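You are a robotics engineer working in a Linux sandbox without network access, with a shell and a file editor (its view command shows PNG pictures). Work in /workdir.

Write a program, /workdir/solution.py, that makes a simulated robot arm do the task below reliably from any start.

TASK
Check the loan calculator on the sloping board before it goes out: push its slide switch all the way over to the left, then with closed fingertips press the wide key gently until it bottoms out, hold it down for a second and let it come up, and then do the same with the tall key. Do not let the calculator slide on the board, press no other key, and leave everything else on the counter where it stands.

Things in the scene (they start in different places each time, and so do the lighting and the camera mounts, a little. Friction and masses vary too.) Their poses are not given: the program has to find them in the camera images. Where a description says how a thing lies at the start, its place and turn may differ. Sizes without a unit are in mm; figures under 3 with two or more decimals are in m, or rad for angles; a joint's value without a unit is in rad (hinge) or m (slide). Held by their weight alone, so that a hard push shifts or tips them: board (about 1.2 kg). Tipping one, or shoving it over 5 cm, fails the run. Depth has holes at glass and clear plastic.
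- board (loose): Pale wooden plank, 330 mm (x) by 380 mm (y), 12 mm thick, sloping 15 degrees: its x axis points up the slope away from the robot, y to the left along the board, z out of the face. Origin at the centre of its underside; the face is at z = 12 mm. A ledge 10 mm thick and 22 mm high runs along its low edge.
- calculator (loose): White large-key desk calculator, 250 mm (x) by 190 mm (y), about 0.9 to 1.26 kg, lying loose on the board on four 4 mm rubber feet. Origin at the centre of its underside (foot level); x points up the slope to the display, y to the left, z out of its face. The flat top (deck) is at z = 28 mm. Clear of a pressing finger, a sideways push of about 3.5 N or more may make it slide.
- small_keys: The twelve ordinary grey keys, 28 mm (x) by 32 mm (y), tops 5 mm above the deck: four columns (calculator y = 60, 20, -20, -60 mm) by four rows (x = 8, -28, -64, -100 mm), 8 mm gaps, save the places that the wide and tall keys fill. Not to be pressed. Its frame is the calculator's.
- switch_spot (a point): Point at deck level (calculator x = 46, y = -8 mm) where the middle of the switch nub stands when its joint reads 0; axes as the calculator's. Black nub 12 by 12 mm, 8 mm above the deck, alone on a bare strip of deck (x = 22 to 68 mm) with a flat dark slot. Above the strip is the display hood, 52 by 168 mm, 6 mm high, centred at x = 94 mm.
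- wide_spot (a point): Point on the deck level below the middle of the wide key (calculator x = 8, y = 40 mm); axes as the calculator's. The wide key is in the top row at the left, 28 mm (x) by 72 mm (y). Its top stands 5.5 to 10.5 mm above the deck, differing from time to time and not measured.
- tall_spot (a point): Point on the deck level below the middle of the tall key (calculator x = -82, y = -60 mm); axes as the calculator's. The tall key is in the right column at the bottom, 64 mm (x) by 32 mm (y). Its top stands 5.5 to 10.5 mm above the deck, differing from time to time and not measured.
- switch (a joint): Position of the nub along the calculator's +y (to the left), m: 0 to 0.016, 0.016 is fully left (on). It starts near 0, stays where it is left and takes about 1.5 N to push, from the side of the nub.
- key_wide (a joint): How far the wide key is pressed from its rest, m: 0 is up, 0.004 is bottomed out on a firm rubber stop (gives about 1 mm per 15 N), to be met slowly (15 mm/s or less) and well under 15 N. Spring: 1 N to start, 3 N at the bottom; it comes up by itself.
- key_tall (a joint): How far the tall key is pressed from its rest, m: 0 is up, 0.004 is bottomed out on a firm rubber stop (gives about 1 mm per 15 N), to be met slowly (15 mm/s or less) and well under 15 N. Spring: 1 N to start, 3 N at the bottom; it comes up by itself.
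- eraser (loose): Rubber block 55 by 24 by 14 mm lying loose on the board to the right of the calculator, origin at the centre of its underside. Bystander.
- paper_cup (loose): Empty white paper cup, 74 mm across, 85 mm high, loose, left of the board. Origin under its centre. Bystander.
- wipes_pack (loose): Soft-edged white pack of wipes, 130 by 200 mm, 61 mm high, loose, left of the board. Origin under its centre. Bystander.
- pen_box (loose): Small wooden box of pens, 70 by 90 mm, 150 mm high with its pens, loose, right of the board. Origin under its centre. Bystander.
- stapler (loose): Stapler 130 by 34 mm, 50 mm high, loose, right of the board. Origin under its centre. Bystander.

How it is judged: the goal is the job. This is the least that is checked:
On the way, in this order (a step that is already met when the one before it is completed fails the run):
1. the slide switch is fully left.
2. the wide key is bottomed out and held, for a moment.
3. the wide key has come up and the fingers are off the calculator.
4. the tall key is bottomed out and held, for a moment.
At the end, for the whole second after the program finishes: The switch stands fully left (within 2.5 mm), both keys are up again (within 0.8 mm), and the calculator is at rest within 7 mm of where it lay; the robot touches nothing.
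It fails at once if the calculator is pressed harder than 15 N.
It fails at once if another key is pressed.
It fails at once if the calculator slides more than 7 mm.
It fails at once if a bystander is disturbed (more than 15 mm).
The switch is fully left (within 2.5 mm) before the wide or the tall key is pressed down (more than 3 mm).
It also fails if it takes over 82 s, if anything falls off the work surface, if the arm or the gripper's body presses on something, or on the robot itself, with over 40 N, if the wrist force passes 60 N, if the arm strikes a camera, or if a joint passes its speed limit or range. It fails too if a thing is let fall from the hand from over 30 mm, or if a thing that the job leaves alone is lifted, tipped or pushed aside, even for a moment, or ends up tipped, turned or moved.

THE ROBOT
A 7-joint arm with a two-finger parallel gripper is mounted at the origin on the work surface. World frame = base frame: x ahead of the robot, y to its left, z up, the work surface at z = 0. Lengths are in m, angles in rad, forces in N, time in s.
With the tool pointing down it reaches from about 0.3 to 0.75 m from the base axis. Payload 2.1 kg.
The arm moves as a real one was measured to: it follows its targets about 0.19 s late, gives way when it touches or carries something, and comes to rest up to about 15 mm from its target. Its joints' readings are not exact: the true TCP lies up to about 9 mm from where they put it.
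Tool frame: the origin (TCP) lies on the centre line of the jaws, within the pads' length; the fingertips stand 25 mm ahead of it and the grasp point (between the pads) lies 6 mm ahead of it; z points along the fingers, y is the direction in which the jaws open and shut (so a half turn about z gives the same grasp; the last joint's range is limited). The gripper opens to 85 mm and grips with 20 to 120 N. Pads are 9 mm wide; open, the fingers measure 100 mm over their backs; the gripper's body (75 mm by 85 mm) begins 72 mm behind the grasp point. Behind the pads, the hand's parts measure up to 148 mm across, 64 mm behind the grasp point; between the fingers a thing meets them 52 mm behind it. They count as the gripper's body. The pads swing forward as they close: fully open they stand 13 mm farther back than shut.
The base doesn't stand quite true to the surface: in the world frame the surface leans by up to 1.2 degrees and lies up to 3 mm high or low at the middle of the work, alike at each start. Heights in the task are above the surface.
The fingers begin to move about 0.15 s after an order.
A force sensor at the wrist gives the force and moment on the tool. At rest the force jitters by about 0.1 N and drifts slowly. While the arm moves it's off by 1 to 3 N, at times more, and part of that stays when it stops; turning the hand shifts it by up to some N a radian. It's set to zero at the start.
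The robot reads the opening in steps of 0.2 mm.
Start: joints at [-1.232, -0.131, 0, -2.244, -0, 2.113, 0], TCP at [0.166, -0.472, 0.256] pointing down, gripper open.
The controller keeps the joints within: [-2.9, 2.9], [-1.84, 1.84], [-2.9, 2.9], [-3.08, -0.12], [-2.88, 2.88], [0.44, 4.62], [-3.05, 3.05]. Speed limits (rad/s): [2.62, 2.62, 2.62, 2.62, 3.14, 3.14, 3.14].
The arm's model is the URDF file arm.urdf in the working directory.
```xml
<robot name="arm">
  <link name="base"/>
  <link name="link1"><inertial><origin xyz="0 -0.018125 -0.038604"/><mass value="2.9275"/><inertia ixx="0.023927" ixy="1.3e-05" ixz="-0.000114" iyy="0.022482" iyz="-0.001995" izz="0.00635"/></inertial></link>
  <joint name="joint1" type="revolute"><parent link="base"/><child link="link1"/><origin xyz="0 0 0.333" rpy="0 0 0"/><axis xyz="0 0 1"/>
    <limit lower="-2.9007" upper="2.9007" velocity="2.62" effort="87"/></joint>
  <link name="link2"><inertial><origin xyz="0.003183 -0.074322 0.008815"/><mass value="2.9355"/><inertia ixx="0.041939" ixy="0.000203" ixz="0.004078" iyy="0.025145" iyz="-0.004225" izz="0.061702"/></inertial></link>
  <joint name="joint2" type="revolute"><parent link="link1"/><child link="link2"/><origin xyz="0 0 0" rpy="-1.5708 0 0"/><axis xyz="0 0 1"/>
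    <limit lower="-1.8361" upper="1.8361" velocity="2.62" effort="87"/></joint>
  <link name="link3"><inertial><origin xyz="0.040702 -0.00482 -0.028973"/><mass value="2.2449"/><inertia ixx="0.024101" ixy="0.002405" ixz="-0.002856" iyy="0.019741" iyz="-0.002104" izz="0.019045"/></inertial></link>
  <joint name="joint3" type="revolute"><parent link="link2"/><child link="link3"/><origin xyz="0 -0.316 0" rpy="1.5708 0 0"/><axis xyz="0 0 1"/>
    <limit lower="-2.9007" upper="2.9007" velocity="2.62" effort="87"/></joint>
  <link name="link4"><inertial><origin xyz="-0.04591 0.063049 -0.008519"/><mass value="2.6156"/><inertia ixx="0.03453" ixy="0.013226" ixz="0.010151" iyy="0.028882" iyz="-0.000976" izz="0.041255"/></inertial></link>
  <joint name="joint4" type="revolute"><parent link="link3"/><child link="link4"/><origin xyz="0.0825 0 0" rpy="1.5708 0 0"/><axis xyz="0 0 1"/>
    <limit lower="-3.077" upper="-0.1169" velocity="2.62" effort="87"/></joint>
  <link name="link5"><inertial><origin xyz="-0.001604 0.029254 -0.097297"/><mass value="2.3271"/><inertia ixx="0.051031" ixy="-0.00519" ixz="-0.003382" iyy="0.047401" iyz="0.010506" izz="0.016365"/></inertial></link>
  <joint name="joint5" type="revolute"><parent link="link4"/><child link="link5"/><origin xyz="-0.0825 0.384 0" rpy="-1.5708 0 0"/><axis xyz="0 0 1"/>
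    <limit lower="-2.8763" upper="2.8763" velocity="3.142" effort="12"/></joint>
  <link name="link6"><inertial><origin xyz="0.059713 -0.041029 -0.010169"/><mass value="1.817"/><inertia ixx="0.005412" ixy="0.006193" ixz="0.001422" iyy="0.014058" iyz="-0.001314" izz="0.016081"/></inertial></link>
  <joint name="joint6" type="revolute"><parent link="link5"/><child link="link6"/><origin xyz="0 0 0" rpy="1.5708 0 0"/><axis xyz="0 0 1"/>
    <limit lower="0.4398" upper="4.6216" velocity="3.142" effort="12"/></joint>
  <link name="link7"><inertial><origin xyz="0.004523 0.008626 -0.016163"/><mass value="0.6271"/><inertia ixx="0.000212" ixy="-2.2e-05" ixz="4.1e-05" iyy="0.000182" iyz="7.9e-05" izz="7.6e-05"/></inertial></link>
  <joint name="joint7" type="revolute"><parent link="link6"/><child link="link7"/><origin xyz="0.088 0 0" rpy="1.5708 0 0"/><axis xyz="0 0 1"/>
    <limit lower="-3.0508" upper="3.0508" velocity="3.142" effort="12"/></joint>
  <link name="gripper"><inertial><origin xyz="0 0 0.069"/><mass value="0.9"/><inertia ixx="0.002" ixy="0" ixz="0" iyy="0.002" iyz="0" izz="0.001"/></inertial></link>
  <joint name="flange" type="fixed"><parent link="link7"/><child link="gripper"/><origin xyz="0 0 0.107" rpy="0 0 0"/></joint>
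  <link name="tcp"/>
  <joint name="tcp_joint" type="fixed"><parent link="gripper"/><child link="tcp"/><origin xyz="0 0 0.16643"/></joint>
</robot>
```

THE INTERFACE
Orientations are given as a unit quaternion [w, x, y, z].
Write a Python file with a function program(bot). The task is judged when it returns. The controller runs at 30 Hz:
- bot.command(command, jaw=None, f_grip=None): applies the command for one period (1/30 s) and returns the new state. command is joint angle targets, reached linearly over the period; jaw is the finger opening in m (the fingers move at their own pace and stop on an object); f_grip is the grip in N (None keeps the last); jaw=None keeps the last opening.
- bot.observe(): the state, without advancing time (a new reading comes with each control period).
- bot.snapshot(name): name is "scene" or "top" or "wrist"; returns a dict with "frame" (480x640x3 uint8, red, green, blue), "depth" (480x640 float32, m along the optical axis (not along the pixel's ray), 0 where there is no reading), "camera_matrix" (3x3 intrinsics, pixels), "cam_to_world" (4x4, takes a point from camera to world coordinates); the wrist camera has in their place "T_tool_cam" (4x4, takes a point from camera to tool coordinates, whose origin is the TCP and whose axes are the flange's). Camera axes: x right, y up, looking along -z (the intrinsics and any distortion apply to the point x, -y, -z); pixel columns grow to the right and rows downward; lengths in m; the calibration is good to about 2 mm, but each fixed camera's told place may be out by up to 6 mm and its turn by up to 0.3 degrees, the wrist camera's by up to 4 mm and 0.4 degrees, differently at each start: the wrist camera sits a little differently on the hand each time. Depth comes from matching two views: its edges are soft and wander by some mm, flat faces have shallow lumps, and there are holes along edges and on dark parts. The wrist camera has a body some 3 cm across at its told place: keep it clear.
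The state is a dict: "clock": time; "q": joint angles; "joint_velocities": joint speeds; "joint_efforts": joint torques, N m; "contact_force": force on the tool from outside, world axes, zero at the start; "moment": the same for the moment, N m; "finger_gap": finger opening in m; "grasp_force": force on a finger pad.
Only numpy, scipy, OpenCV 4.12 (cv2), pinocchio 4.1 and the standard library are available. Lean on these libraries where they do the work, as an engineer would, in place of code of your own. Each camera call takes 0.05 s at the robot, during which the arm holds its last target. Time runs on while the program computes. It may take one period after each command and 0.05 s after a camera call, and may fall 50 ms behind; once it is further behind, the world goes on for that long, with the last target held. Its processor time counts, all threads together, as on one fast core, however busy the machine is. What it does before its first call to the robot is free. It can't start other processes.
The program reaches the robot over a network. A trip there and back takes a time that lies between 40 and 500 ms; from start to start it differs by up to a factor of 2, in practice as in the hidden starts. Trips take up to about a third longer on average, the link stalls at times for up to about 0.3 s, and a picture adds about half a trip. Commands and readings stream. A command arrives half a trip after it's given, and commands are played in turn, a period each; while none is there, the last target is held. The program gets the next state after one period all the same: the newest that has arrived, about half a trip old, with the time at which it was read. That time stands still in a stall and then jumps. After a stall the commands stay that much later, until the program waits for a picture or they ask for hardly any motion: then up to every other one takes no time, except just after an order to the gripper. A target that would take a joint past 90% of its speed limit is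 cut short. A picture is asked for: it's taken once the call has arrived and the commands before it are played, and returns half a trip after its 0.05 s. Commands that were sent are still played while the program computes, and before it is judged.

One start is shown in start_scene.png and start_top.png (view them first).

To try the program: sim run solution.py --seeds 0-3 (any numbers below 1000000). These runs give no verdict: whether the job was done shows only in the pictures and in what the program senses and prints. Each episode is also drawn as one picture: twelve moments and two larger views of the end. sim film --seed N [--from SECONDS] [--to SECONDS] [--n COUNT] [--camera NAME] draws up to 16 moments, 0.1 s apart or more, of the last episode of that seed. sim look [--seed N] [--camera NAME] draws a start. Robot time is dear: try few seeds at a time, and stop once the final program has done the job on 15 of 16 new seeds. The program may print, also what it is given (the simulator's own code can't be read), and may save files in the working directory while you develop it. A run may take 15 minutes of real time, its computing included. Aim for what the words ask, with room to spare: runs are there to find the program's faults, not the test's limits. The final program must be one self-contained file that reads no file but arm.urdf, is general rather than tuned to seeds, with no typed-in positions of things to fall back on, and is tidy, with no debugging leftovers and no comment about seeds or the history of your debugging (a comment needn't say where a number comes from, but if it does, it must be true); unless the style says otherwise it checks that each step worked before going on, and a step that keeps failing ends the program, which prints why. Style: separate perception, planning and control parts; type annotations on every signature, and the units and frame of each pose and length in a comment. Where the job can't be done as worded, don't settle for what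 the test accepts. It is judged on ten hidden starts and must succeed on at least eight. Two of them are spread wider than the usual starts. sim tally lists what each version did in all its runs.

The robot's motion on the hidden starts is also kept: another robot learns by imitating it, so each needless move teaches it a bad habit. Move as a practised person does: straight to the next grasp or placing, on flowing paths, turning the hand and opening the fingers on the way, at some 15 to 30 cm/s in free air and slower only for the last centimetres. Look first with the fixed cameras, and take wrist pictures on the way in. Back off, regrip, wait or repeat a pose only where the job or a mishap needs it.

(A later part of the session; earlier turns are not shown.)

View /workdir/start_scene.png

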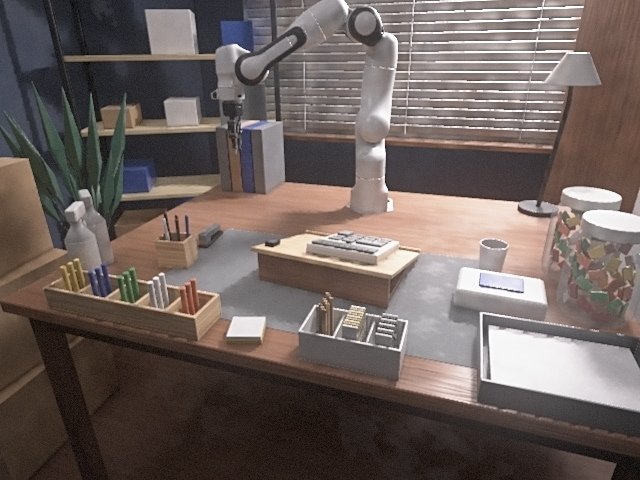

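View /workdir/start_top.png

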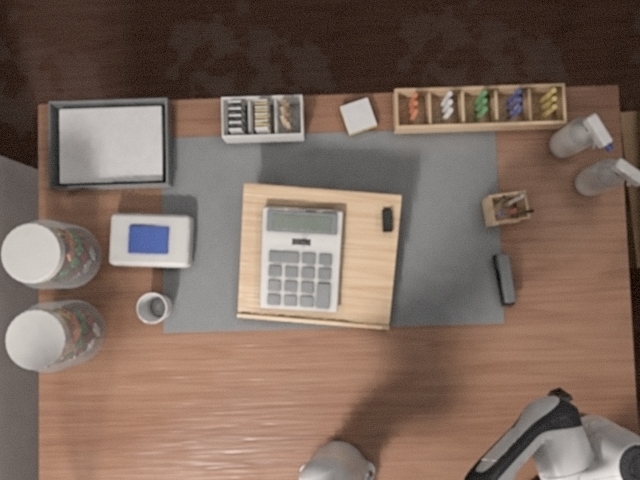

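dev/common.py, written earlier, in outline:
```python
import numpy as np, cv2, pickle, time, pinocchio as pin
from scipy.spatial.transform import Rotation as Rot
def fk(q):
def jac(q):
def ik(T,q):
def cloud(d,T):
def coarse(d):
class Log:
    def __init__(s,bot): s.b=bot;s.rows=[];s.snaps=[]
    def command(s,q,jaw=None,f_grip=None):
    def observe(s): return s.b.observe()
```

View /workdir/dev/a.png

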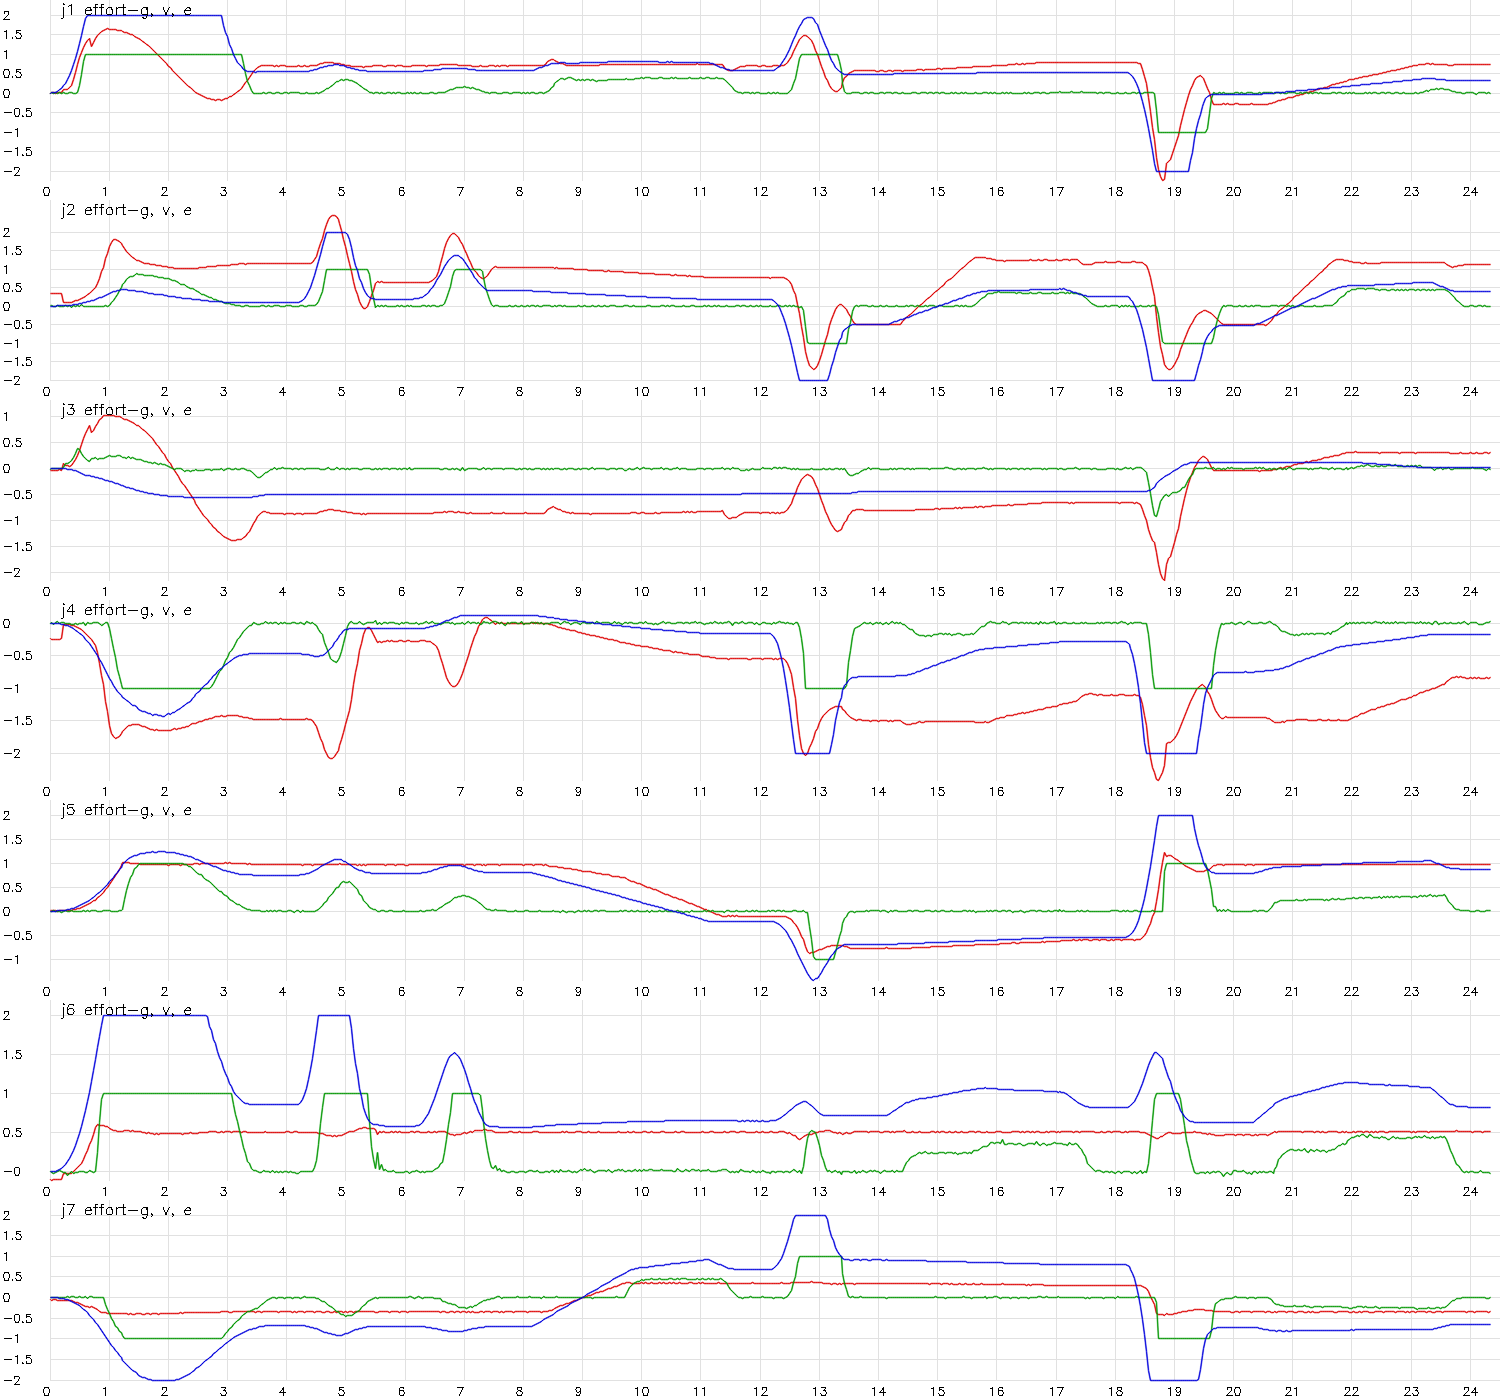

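```bash
cd /workdir; cat > dev/a3.py <<'E'
import sys,glob;sys.path.insert(0,'dev')
from common import *
np.set_printoptions(precision=3,suppress=True,linewidth=150)
for off in (0,-0.1,-0.16643,-0.2):
  A=[];B=[]
  for f in sorted(glob.glob('dev/p1_*.pkl')):
    C,rows,sn=pickle.load(open(f,'rb'))
    for n,i,a,d,b in sn[1:]:
        q=b['q'];e=rows[i-1][0]-q;tau=np.mean([r[1]['joint_efforts'] for r in rows[i-6:i]],0)-pin.computeGeneralizedGravity(M,D,q)
        J=jac(q);J[:3]-=pin.skew((off-0.025)*fk(q)[:3,2])@J[3:]
        A.append(np.c_[np.diag(e),J[:3].T@J[:3]@e,J[3:].T@J[3:]@e,np.eye(7)]);B.append(tau)
  A=np.vstack(A);B=np.concatenate(B);x=np.linalg.lstsq(A,B,rcond=None)[0];print(off,x,(A@x-B).std())
for f in sorted(glob.glob('dev/p1_*.pkl')):
    C,rows,sn=pickle.load(open(f,'rb'))
    V=np.array([r[1]['joint_velocities'] for r in rows])
    E=np.array([r[1]['joint_efforts']-pin.rnea(M,D,r[1]['q'],v,a) for r,v,a in zip(rows,V,np.gradient(V,1/30,axis=0))])
    print('pos',np.array([np.median(E[V[:,j]>0.005,j]) for j in range(7)]));print('neg',np.array([np.median(E[V[:,j]<-0.005,j]) for j in range(7)]))
E
python dev/a3.py 2>/dev/null
```

```text
0 [ 41.945  48.207  48.47   25.72   34.206  27.165  14.649 230.99   -6.904  -0.205   0.123  -0.199  -0.247   0.075   0.029  -0.005] 0.07816807664566797
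-0.1 [ 38.124  37.767  51.187  21.93   34.962  26.869  12.231 353.144   4.572  -0.145   0.039  -0.156  -0.098   0.031   0.012  -0.048] 0.03854320555235492
-0.16643 [ 37.316  29.677  52.133  25.331  35.081  24.662   9.805 399.916  16.08   -0.098   0.106  -0.106  -0.033  -0.01   -0.044  -0.09 ] 0.00923957978008874
-0.2 [ 38.195  27.253  51.787  29.572  34.917  23.036   8.775 389.532  20.969  -0.084   0.192  -0.083  -0.037  -0.027  -0.082  -0.108] 0.02790467704835349
pos [0.732 1.241 0.167   nan 0.968 0.511 0.349]
neg [-0.781 -0.694 -0.907 -1.485 -0.779    nan -0.352]
pos [0.749 1.215 0.18  0.053 0.978 0.527 0.346]
neg [-0.729 -0.754 -0.875 -1.471 -0.764    nan -0.34 ]
```

```bash
cd /workdir; cat > dev/a4.py <<'E'
import sys,glob;sys.path.insert(0,'dev')
from common import *
np.set_printoptions(precision=1,suppress=True,linewidth=200)
out=[]
for f in sorted(glob.glob('dev/p1_*.pkl')):
    C,rows,sn=pickle.load(open(f,'rb'));row=[]
    for k in (1,3):
        d=sn[k][3];P=cloud(d,d['T_tool_cam'])*1e3;sl=np.s_[265:365,305:425]
        row.append(cv2.resize(d['frame'][sl][...,::-1],None,fx=4,fy=4,interpolation=cv2.INTER_NEAREST))
        row.append(cv2.resize(cv2.applyColorMap((np.clip((P[...,2][sl]+10)/80,0,1)*255).astype(np.uint8),cv2.COLORMAP_TURBO),None,fx=4,fy=4,interpolation=cv2.INTER_NEAREST))
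    out.append(np.hstack(row));row=[]
    for k in (1,3):
        d=sn[k][3];P=cloud(d,d['T_tool_cam'])[d['depth']>0]*1e3;X=P[(np.abs(P[:,1])<25)&(np.abs(P[:,0])<25)&(P[:,2]>-15)&(P[:,2]<35)]
        for a in (0,1):
            im=np.full((400,480,3),255,np.uint8)
            for g in range(-25,40,5): cv2.line(im,(240+g*8,0),(240+g*8,400),(200,)*3 if g else (0,0,255));cv2.line(im,(0,(g+15)*8),(480,(g+15)*8),(200,)*3 if g!=25 else (0,0,255))
            for p in X: cv2.circle(im,(int(240+p[a]*8),int((p[2]+15)*8)),1,(0,0,0),-1)
            row.append(im)
    out.append(np.hstack(row))
cv2.imwrite('dev/a.png',np.vstack(out))
E
python dev/a4.py
```

View /workdir/dev/a.png

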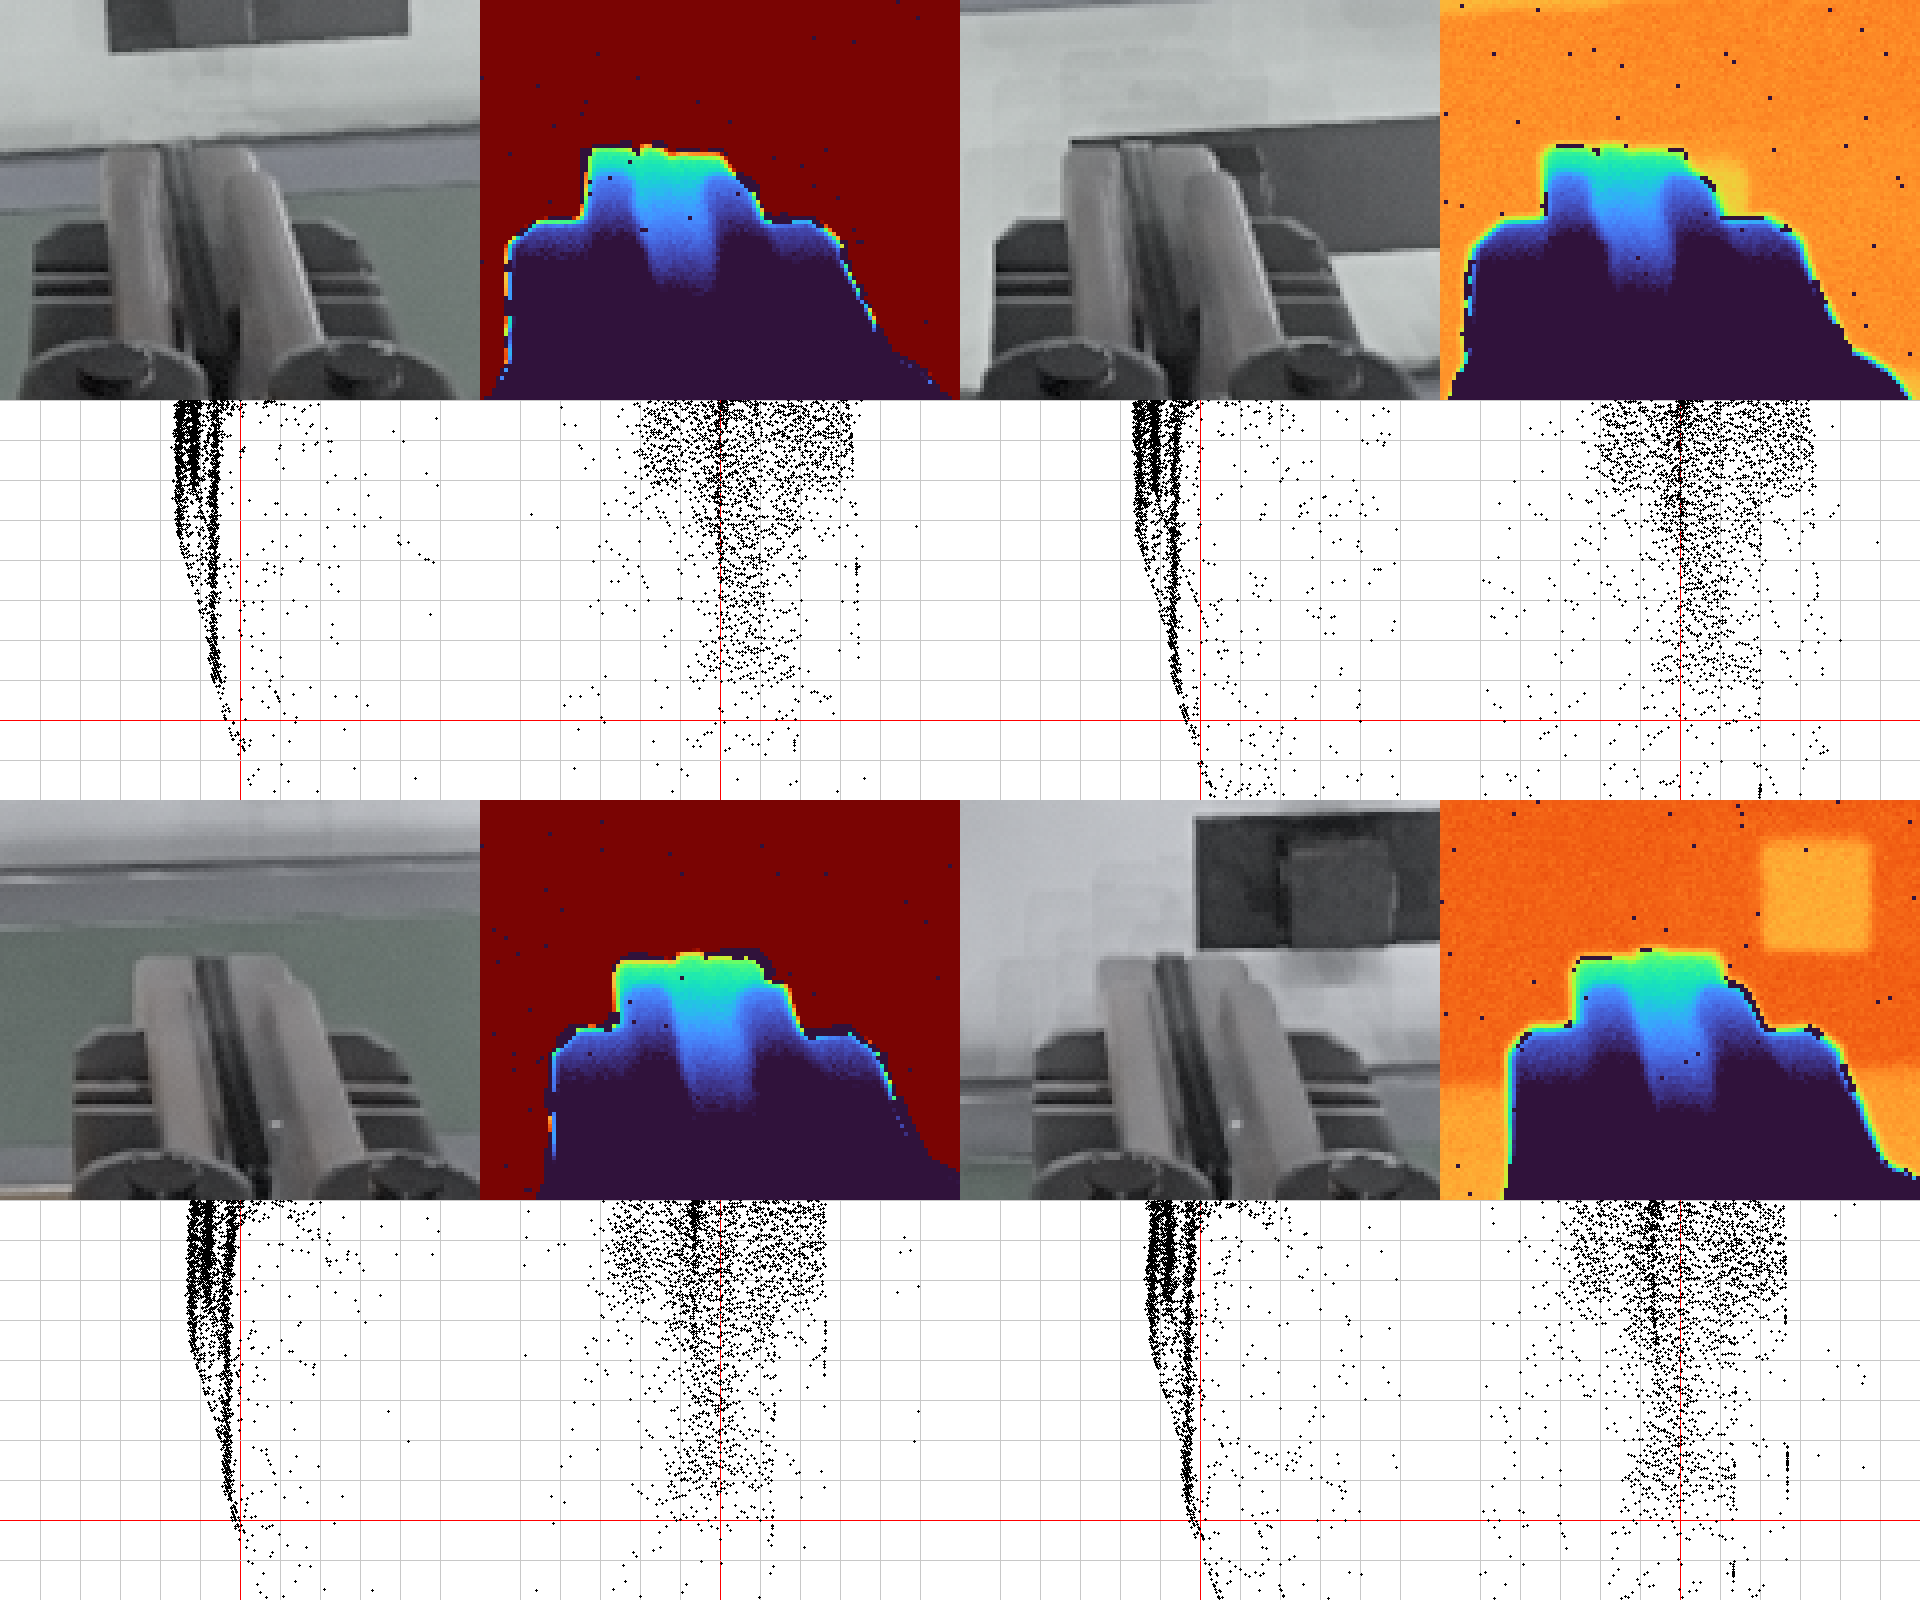

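```bash
cd /workdir; cat > dev/head.py <<'E'
"""Check a desk calculator: slide its switch left, then press the wide key and the tall key.

Units are m, rad, N and s throughout. A pose is a 4x4 matrix that takes points of the
named thing into the named frame. Frames:
  world  the robot's base frame, as the joint readings place it;
  tool   origin at the TCP, z along the fingers, y along the jaws' travel;
  deck   the calculator's axes (x up the slope, y left, z out of the face), with the
         origin on the deck above the calculator's own origin.
"""
from __future__ import annotations

from collections import deque
from dataclasses import dataclass
from typing import Any, Callable

import cv2
import numpy as np
import pinocchio as pin
from scipy.interpolate import BPoly
from scipy.ndimage import gaussian_filter, map_coordinates
from scipy.optimize import least_squares
from scipy.spatial.transform import Rotation

Array = np.ndarray
Picture = dict[str, Array]

cv2.setNumThreads(1)

# The calculator: deck frame, m. A box is (centre x, centre y, size x, size y).
Box = tuple[float, float, float, float]
BODY: Box = (0.0, 0.0, 0.250, 0.190)
HOOD: Box = (0.094, 0.0, 0.052, 0.168)
WIDE_KEY: Box = (0.008, 0.040, 0.028, 0.072)
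TALL_KEY: Box = (-0.082, -0.060, 0.064, 0.032)
KEY_GRID: list[Box] = [(x, y, 0.028, 0.032)
                       for x in (0.008, -0.028, -0.064, -0.100) for y in (0.06, 0.02, -0.02, -0.06)]
DECK_HEIGHT = 0.028          # above the board's face
HOOD_HEIGHT = 0.006
SMALL_KEY_HEIGHT = 0.005
BIG_KEY_HEIGHTS = (0.0055, 0.0105)
KEY_TRAVEL = 0.004
NUB_X, NUB_Y_OFF, NUB_Y_ON = 0.046, -0.008, 0.008
NUB_SIZE, NUB_HEIGHT = 0.012, 0.008
BOARD_SLOPE = np.radians(15.0)

# The closed fingertips: tool frame, m.
TIP_NOMINAL = np.array([0.0, 0.0, 0.025])
TIP_HALF_X, TIP_HALF_Y = 0.0045, 0.0075


class StepFailed(Exception):
    """A step did not work, and trying again has not helped or is not safe."""


def apply(pose: Array, points: Array) -> Array:
    """Points (..., 3) carried by a pose."""
    return points @ pose[:3, :3].T + pose[:3, 3]


def make_pose(rotation: Array, position: Array) -> Array:
    """The pose with this 3x3 rotation and this position."""
    return pin.SE3(rotation, np.asarray(position, float)).homogeneous


E
cat > dev/perc.py <<'E'
# ---------------------------------------------------------------------------------------
# Perception
# ---------------------------------------------------------------------------------------

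def camera_points(picture: Picture) -> Array:
    """The point seen at each pixel (rows, columns, 3; camera frame), NaN without depth."""
    depth = np.where(picture["depth"] > 0, picture["depth"], np.nan)
    matrix = picture["camera_matrix"]
    rows, columns = np.ogrid[:depth.shape[0], :depth.shape[1]]
    return np.stack([(columns - matrix[0, 2]) / matrix[0, 0] * depth,
                     (matrix[1, 2] - rows) / matrix[1, 1] * depth, -depth], axis=-1)


def inside(points: Array, box: Box, margin: float = 0.0) -> Array:
    """Which points (deck frame) lie over the box grown by the margin."""
    return ((np.abs(points[..., 0] - box[0]) < box[2] / 2 + margin)
            & (np.abs(points[..., 1] - box[1]) < box[3] / 2 + margin))


def blobs(mask: Array) -> list[Array]:
    """Masks of the sizeable connected parts of a mask, largest first, specks removed."""
    clean = cv2.morphologyEx(mask.astype(np.uint8), cv2.MORPH_CLOSE, np.ones((3, 3), np.uint8))
    clean = cv2.morphologyEx(clean, cv2.MORPH_OPEN, np.ones((7, 7), np.uint8))
    _, labels, stats, _ = cv2.connectedComponentsWithStats(clean)
    areas = stats[1:, cv2.CC_STAT_AREA]
    return [(labels == i + 1) & mask for i in np.argsort(-areas) if areas[i] > 2000]


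def dominant_plane(points: Array, tolerance: float) -> tuple[Array, Array]:
    """A point on, and the upward unit normal of, the plane that holds most of the points."""
    points = points[::max(1, len(points) // 1500)]
    triples = points[np.random.default_rng(0).integers(len(points), size=(200, 3))]
    normals = np.cross(triples[:, 1] - triples[:, 0], triples[:, 2] - triples[:, 0])
    lengths = np.linalg.norm(normals, axis=1)
    normals, anchors = normals[lengths > 0] / lengths[lengths > 0, None], triples[lengths > 0, 0]
    near = np.abs(points @ normals.T - np.sum(anchors * normals, axis=1)) < tolerance
    inliers = near[:, np.argmax(near.sum(axis=0))]
    for _ in range(3):
        centre = points[inliers].mean(axis=0)
        normal = np.linalg.svd(points[inliers] - centre, full_matrices=False)[2][2]
        inliers = np.abs((points - centre) @ normal) < 1.5 * tolerance
    return centre, normal * np.sign(normal[2])


def find_calculator(cloud: Array) -> Array | None:
    """Rough deck pose (world) from the top camera's points (rows, columns, 3; world)."""
    for blob in blobs((cloud[..., 2] > 0.025) & (cloud[..., 2] < 0.2)):
        centre, normal = dominant_plane(cloud[blob], 0.004)
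        if abs(np.arccos(normal[2]) - BOARD_SLOPE) > np.radians(6.0):
            continue
        uphill = np.array([0.0, 0.0, 1.0]) - normal[2] * normal
        uphill /= np.linalg.norm(uphill)
        slope = make_pose(np.column_stack([uphill, np.cross(normal, uphill), normal]), centre)
        local = apply(np.linalg.inv(slope), cloud)
        # The dominant plane is the board's face or, where little of that shows, the deck.
        board_level = np.percentile(local[blob][:, 2], 25)
        for body in blobs(blob & (local[..., 2] > board_level + 0.6 * DECK_HEIGHT)):
            points = local[body]
            middle = points.mean(axis=0)
            variances, axes = np.linalg.eigh(np.cov(points[:, :2].T))
            if np.abs(np.sqrt(12 * variances[::-1]) - BODY[2:]).max() < 0.03:
                turn = Rotation.from_euler("z", np.arctan(axes[1, 1] / axes[0, 1])).as_matrix()
                middle[2] = np.median(points[:, 2]) - SMALL_KEY_HEIGHT / 2
                return slope @ make_pose(turn, middle)
    return None


def find_fingertips(cloud: Array) -> Array | None:
    """Middle of the closed fingertips' end, from wrist points (rows, columns, 3; tool frame).

    The tips are found where the camera sees them, so that the error of the camera's mount
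    cancels between the tips and what they are to touch.
    """
    x, y, z = np.moveaxis(cloud, -1, 0)
    fingers = (np.abs(x) < 0.015) & (np.abs(y) < 0.016) & (z > -0.005) & (z < 0.035)
    rows, columns = np.nonzero(fingers)
    if len(rows) < 200:
        return None
    # Row by row, the pads' front face is followed up the picture to where it ends.
    narrow = fingers & (z > 0.008) & (z < 0.018)
    middle_y = np.mean(np.percentile(y[narrow], (10, 90)))
    return np.array([0, middle_y, 0])


class Relief:
    """The calculator's height above its deck, as a map over the deck frame's x and y."""

    CELL = 0.001
    HALF_CELLS = 170

    def __init__(self) -> None:
        axis = np.arange(-self.HALF_CELLS, self.HALF_CELLS + 1) * self.CELL
        grid = np.stack(np.meshgrid(axis, axis, indexing="ij"), axis=-1)
        heights = np.where(inside(grid, BODY), 0.0, -DECK_HEIGHT)
        heights[inside(grid, HOOD)] = HOOD_HEIGHT
        for key in KEY_GRID:
            heights[inside(grid, key)] = SMALL_KEY_HEIGHT
        for key in (WIDE_KEY, TALL_KEY):
            heights[inside(grid, key)] = np.mean(BIG_KEY_HEIGHTS)
        self.heights = gaussian_filter(heights, 1.2)

    def misfit(self, points: Array) -> Array:
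        """How far each point (..., 3; deck frame) lies above the relief."""
        cells = np.moveaxis(points[..., :2], -1, 0) / self.CELL + self.HALF_CELLS
        return points[..., 2] - map_coordinates(self.heights, cells, order=1, mode="nearest")

    def search(self, points: Array, guess: Array) -> Array:
        """Deck pose (world) to a few mm, from points (n, 3; world) and a guess within 4 cm."""
        local = apply(np.linalg.inv(guess), points)
        local = local[inside(local, BODY, 0.02)]
        local = local[::max(1, len(local) // 400)]
        steps = np.arange(-0.042, 0.043, 0.003)
        shifts = np.stack(np.meshgrid(steps, steps, [0.0]), axis=-1).reshape(-1, 3)
        misfits = self.misfit(local - shifts[:, None])
        shifts[:, 2] = np.median(misfits, axis=1)
        costs = np.minimum(np.abs(misfits - shifts[:, 2:]), 0.008).mean(axis=1)
        return guess @ make_pose(np.eye(3), shifts[np.argmin(costs)])

    def refine(self, points: Array, guess: Array) -> Array | None:
        """Deck pose (world) fitted to points (n, 3; world); None if they do not fit."""
        local = apply(np.linalg.inv(guess), points)
        local = local[inside(local, BODY, -0.004) & (np.abs(local[:, 2]) < 0.018)]
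        local = local[::max(1, len(local) // 5000)]
        local = local[~inside(local, WIDE_KEY, 0.002) & ~inside(local, TALL_KEY, 0.002)]
        if len(local) < 1000:
            return None

        def correction(twist: Array) -> Array:
            return make_pose(Rotation.from_rotvec(twist[3:]).as_matrix(), twist[:3])

        fit = least_squares(lambda twist: self.misfit(apply(correction(twist), local)), np.zeros(6),
                            loss="soft_l1", f_scale=0.001, x_scale="jac", ftol=1e-4, gtol=None, max_nfev=25)
        global DBG; DBG = (np.mean(np.abs(fit.fun) < 0.0015), fit.nfev)
        if np.mean(np.abs(fit.fun) < 0.0015) < 0.75:
            return None
        return guess @ np.linalg.inv(correction(fit.x))


def key_height(points: Array, key: Box) -> float | None:
    """Height of a key's top above the deck, from points (n, 3; deck frame); None if hidden."""
    heights = points[inside(points, key, -0.004) & (np.abs(points[:, 2]) < 0.015), 2]
    return float(np.median(heights)) if len(heights) > 100 else None


def nub_position(points: Array) -> float | None:
    """The y of the switch nub's middle, from points (n, 3; deck frame); None if hidden."""
    slot = (NUB_X, 0.0, NUB_SIZE - 0.002, NUB_Y_ON - NUB_Y_OFF + NUB_SIZE + 0.008)
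    top = points[inside(points, slot) & (np.abs(points[:, 2] - NUB_HEIGHT) < 0.0015), 1]
    if len(top) < 40:
        return None
    right, left = np.percentile(top, (5, 95))
    return float(right + left) / 2 if abs(left - right - 0.9 * NUB_SIZE) < 0.003 else None


E
cat > dev/a5.py <<'E'
import sys,glob;sys.path.insert(0,'dev')
import common as c,pickle,time
exec(open('dev/head.py').read().replace('from __future__ import annotations','')+open('dev/perc.py').read())
np.set_printoptions(precision=1,suppress=True,linewidth=200)
R=Relief()
for f in sorted(glob.glob('dev/p1_*.pkl')):
    C,rows,sn=pickle.load(open(f,'rb'));d=sn[0][3]
    t=time.process_time();G=find_calculator(apply(d['cam_to_world'],camera_points(d)));print('top',time.process_time()-t,(G-C)[:3,3]*1e3)
    for n,i,a,d,b in sn[1:]:
        t=time.process_time()
        T=c.fk(b['q'])@make_pose(np.eye(3),[0,0,-.025]);P=apply(d['T_tool_cam'],camera_points(d));X=apply(T,P[P[...,2]>0.034])
        g=R.search(X,G);t1=time.process_time()-t;H=R.refine(X,g);t2=time.process_time()-t
        if H is None: print('none',DBG,(np.linalg.inv(G)@g)[:3,3]*1e3);continue
        E=np.linalg.inv(G)@H;L=apply(np.linalg.inv(H),X)
        print((np.linalg.inv(G)@g)[:3,3]*1e3,E[:3,3]*1e3,np.degrees(pin.log3(E[:3,:3])),np.array([v*1e3 if v else np.nan for v in(key_height(L,WIDE_KEY),key_height(L,TALL_KEY),nub_position(L))]),DBG,round(t1,3),round(t2,3),'tip',apply(np.linalg.inv(H)@T,TIP_NOMINAL)*1e3)
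E
OMP_NUM_THREADS=1 python dev/a5.py
```

```text
top 0.4827148689999998 [ 0.8 -0.1  0.2]
[  9.  -24.    9.2] [  8.4 -21.6   9.7] [-1.1 -1.   2.7] [ 5.8  8.1 -7.4] (np.float64(0.9095184770436731), 7) 0.135 0.183 tip [ 37.7 -14.8  94.6]
[  6. -24.   9.] [  8.  -20.4   9.6] [-1.1 -0.9  2.8] [ 5.8  8.  -6.8] (np.float64(0.9119337778799724), 7) 0.155 0.201 tip [ 34.4 -14.   42.4]
[  9.  -21.    9.2] [  7.8 -19.8   9.6] [-1.1 -0.9  2.7] [5.8 8.  nan] (np.float64(0.9235035821585394), 8) 0.1 0.132 tip [ 32.9 -13.6  23.9]
[  9.  -21.    9.3] [  8.6 -19.6   9.8] [-1.  -0.9  2.7] [ 5.8  8.  -7.1] (np.float64(0.9188944268237427), 9) 0.073 0.105 tip [36.6 16.7 23.1]
[  9.  -21.    9.4] [  9.5 -18.4  10.5] [-0.9 -1.   2.8] [ 5.8  8.  -7.1] (np.float64(0.9197574061114999), 9) 0.049 0.083 tip [ 5.7 58.2 39.1]
[  9.  -21.    9.5] [  9.3 -18.   10.5] [-0.9 -1.   2.8] [5.8 8.  nan] (np.float64(0.9195104730524829), 8) 0.053 0.087 tip [ 2.3 57.2 24.9]
[  6.  -21.    8.5] [  6.8 -18.3  10.4] [-1.  -1.   2.4] [5.7 8.  nan] (np.float64(0.8962008141112618), 10) 0.112 0.163 tip [-87.8 -38.2  38.3]
[  6.  -21.    8.6] [  6.7 -18.   10.6] [-1.  -1.1  2.4] [nan 8.1 nan] (np.float64(0.8908606921029282), 8) 0.057 0.094 tip [-91.7 -39.8  24.3]
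top 0.05307336299999976 [ 0.3 -0.  -0.3]
[-3.  -6.   4.9] [-1.9 -5.2  4.6] [-0.3 -1.3  2.1] [10.1  9.7 -7.4] (np.float64(0.895223073456512), 7) 0.088 0.126 tip [ 50.3 -27.9  98.5]
[-3. -6.  5.] [-2.6 -4.3  4.9] [-0.2 -1.3  2.1] [10.1  9.6 -7.4] (np.float64(0.9102139863225237), 7) 0.188 0.235 tip [ 46.7 -28.4  47. ]
[-3.  -6.   5.2] [-2.9 -4.2  4.9] [-0.2 -1.2  2.1] [10.1  9.5 -7.4] (np.float64(0.9066339066339066), 8) 0.066 0.109 tip [ 45.7 -28.3  28.3]
[-3.  -3.   5.1] [-2.4 -3.7  5. ] [-0.1 -1.2  2.2] [10.2  9.6 -7.3] (np.float64(0.9159776536312849), 9) 0.099 0.145 tip [45.7  1.3 29. ]
[-3. -3.  5.] [-1.8 -2.7  5.3] [-0.  -1.3  2.3] [10.2  9.6 -7.3] (np.float64(0.9136822773186409), 7) 0.131 0.167 tip [19.2 44.7 42.5]
[-3.  -3.   4.9] [-2.1 -2.5  5.3] [-0.  -1.2  2.3] [10.2  9.6 -7.2] (np.float64(0.915671117357695), 6) 0.05 0.075 tip [12.3 42.4 29.6]
[-3.  -6.   4.2] [-3.4 -1.8  6.2] [-0.1 -1.3  2.1] [10.1  9.6  nan] (np.float64(0.9046522339935513), 10) 0.046 0.078 tip [-76.7 -54.9  44.5]
[-3.  -6.   4.3] [-3.5 -1.6  6.3] [-0.1 -1.3  2.1] [10.   9.6  nan] (np.float64(0.9058243306716769), 10) 0.055 0.09 tip [-79.2 -54.9  29.4]
```

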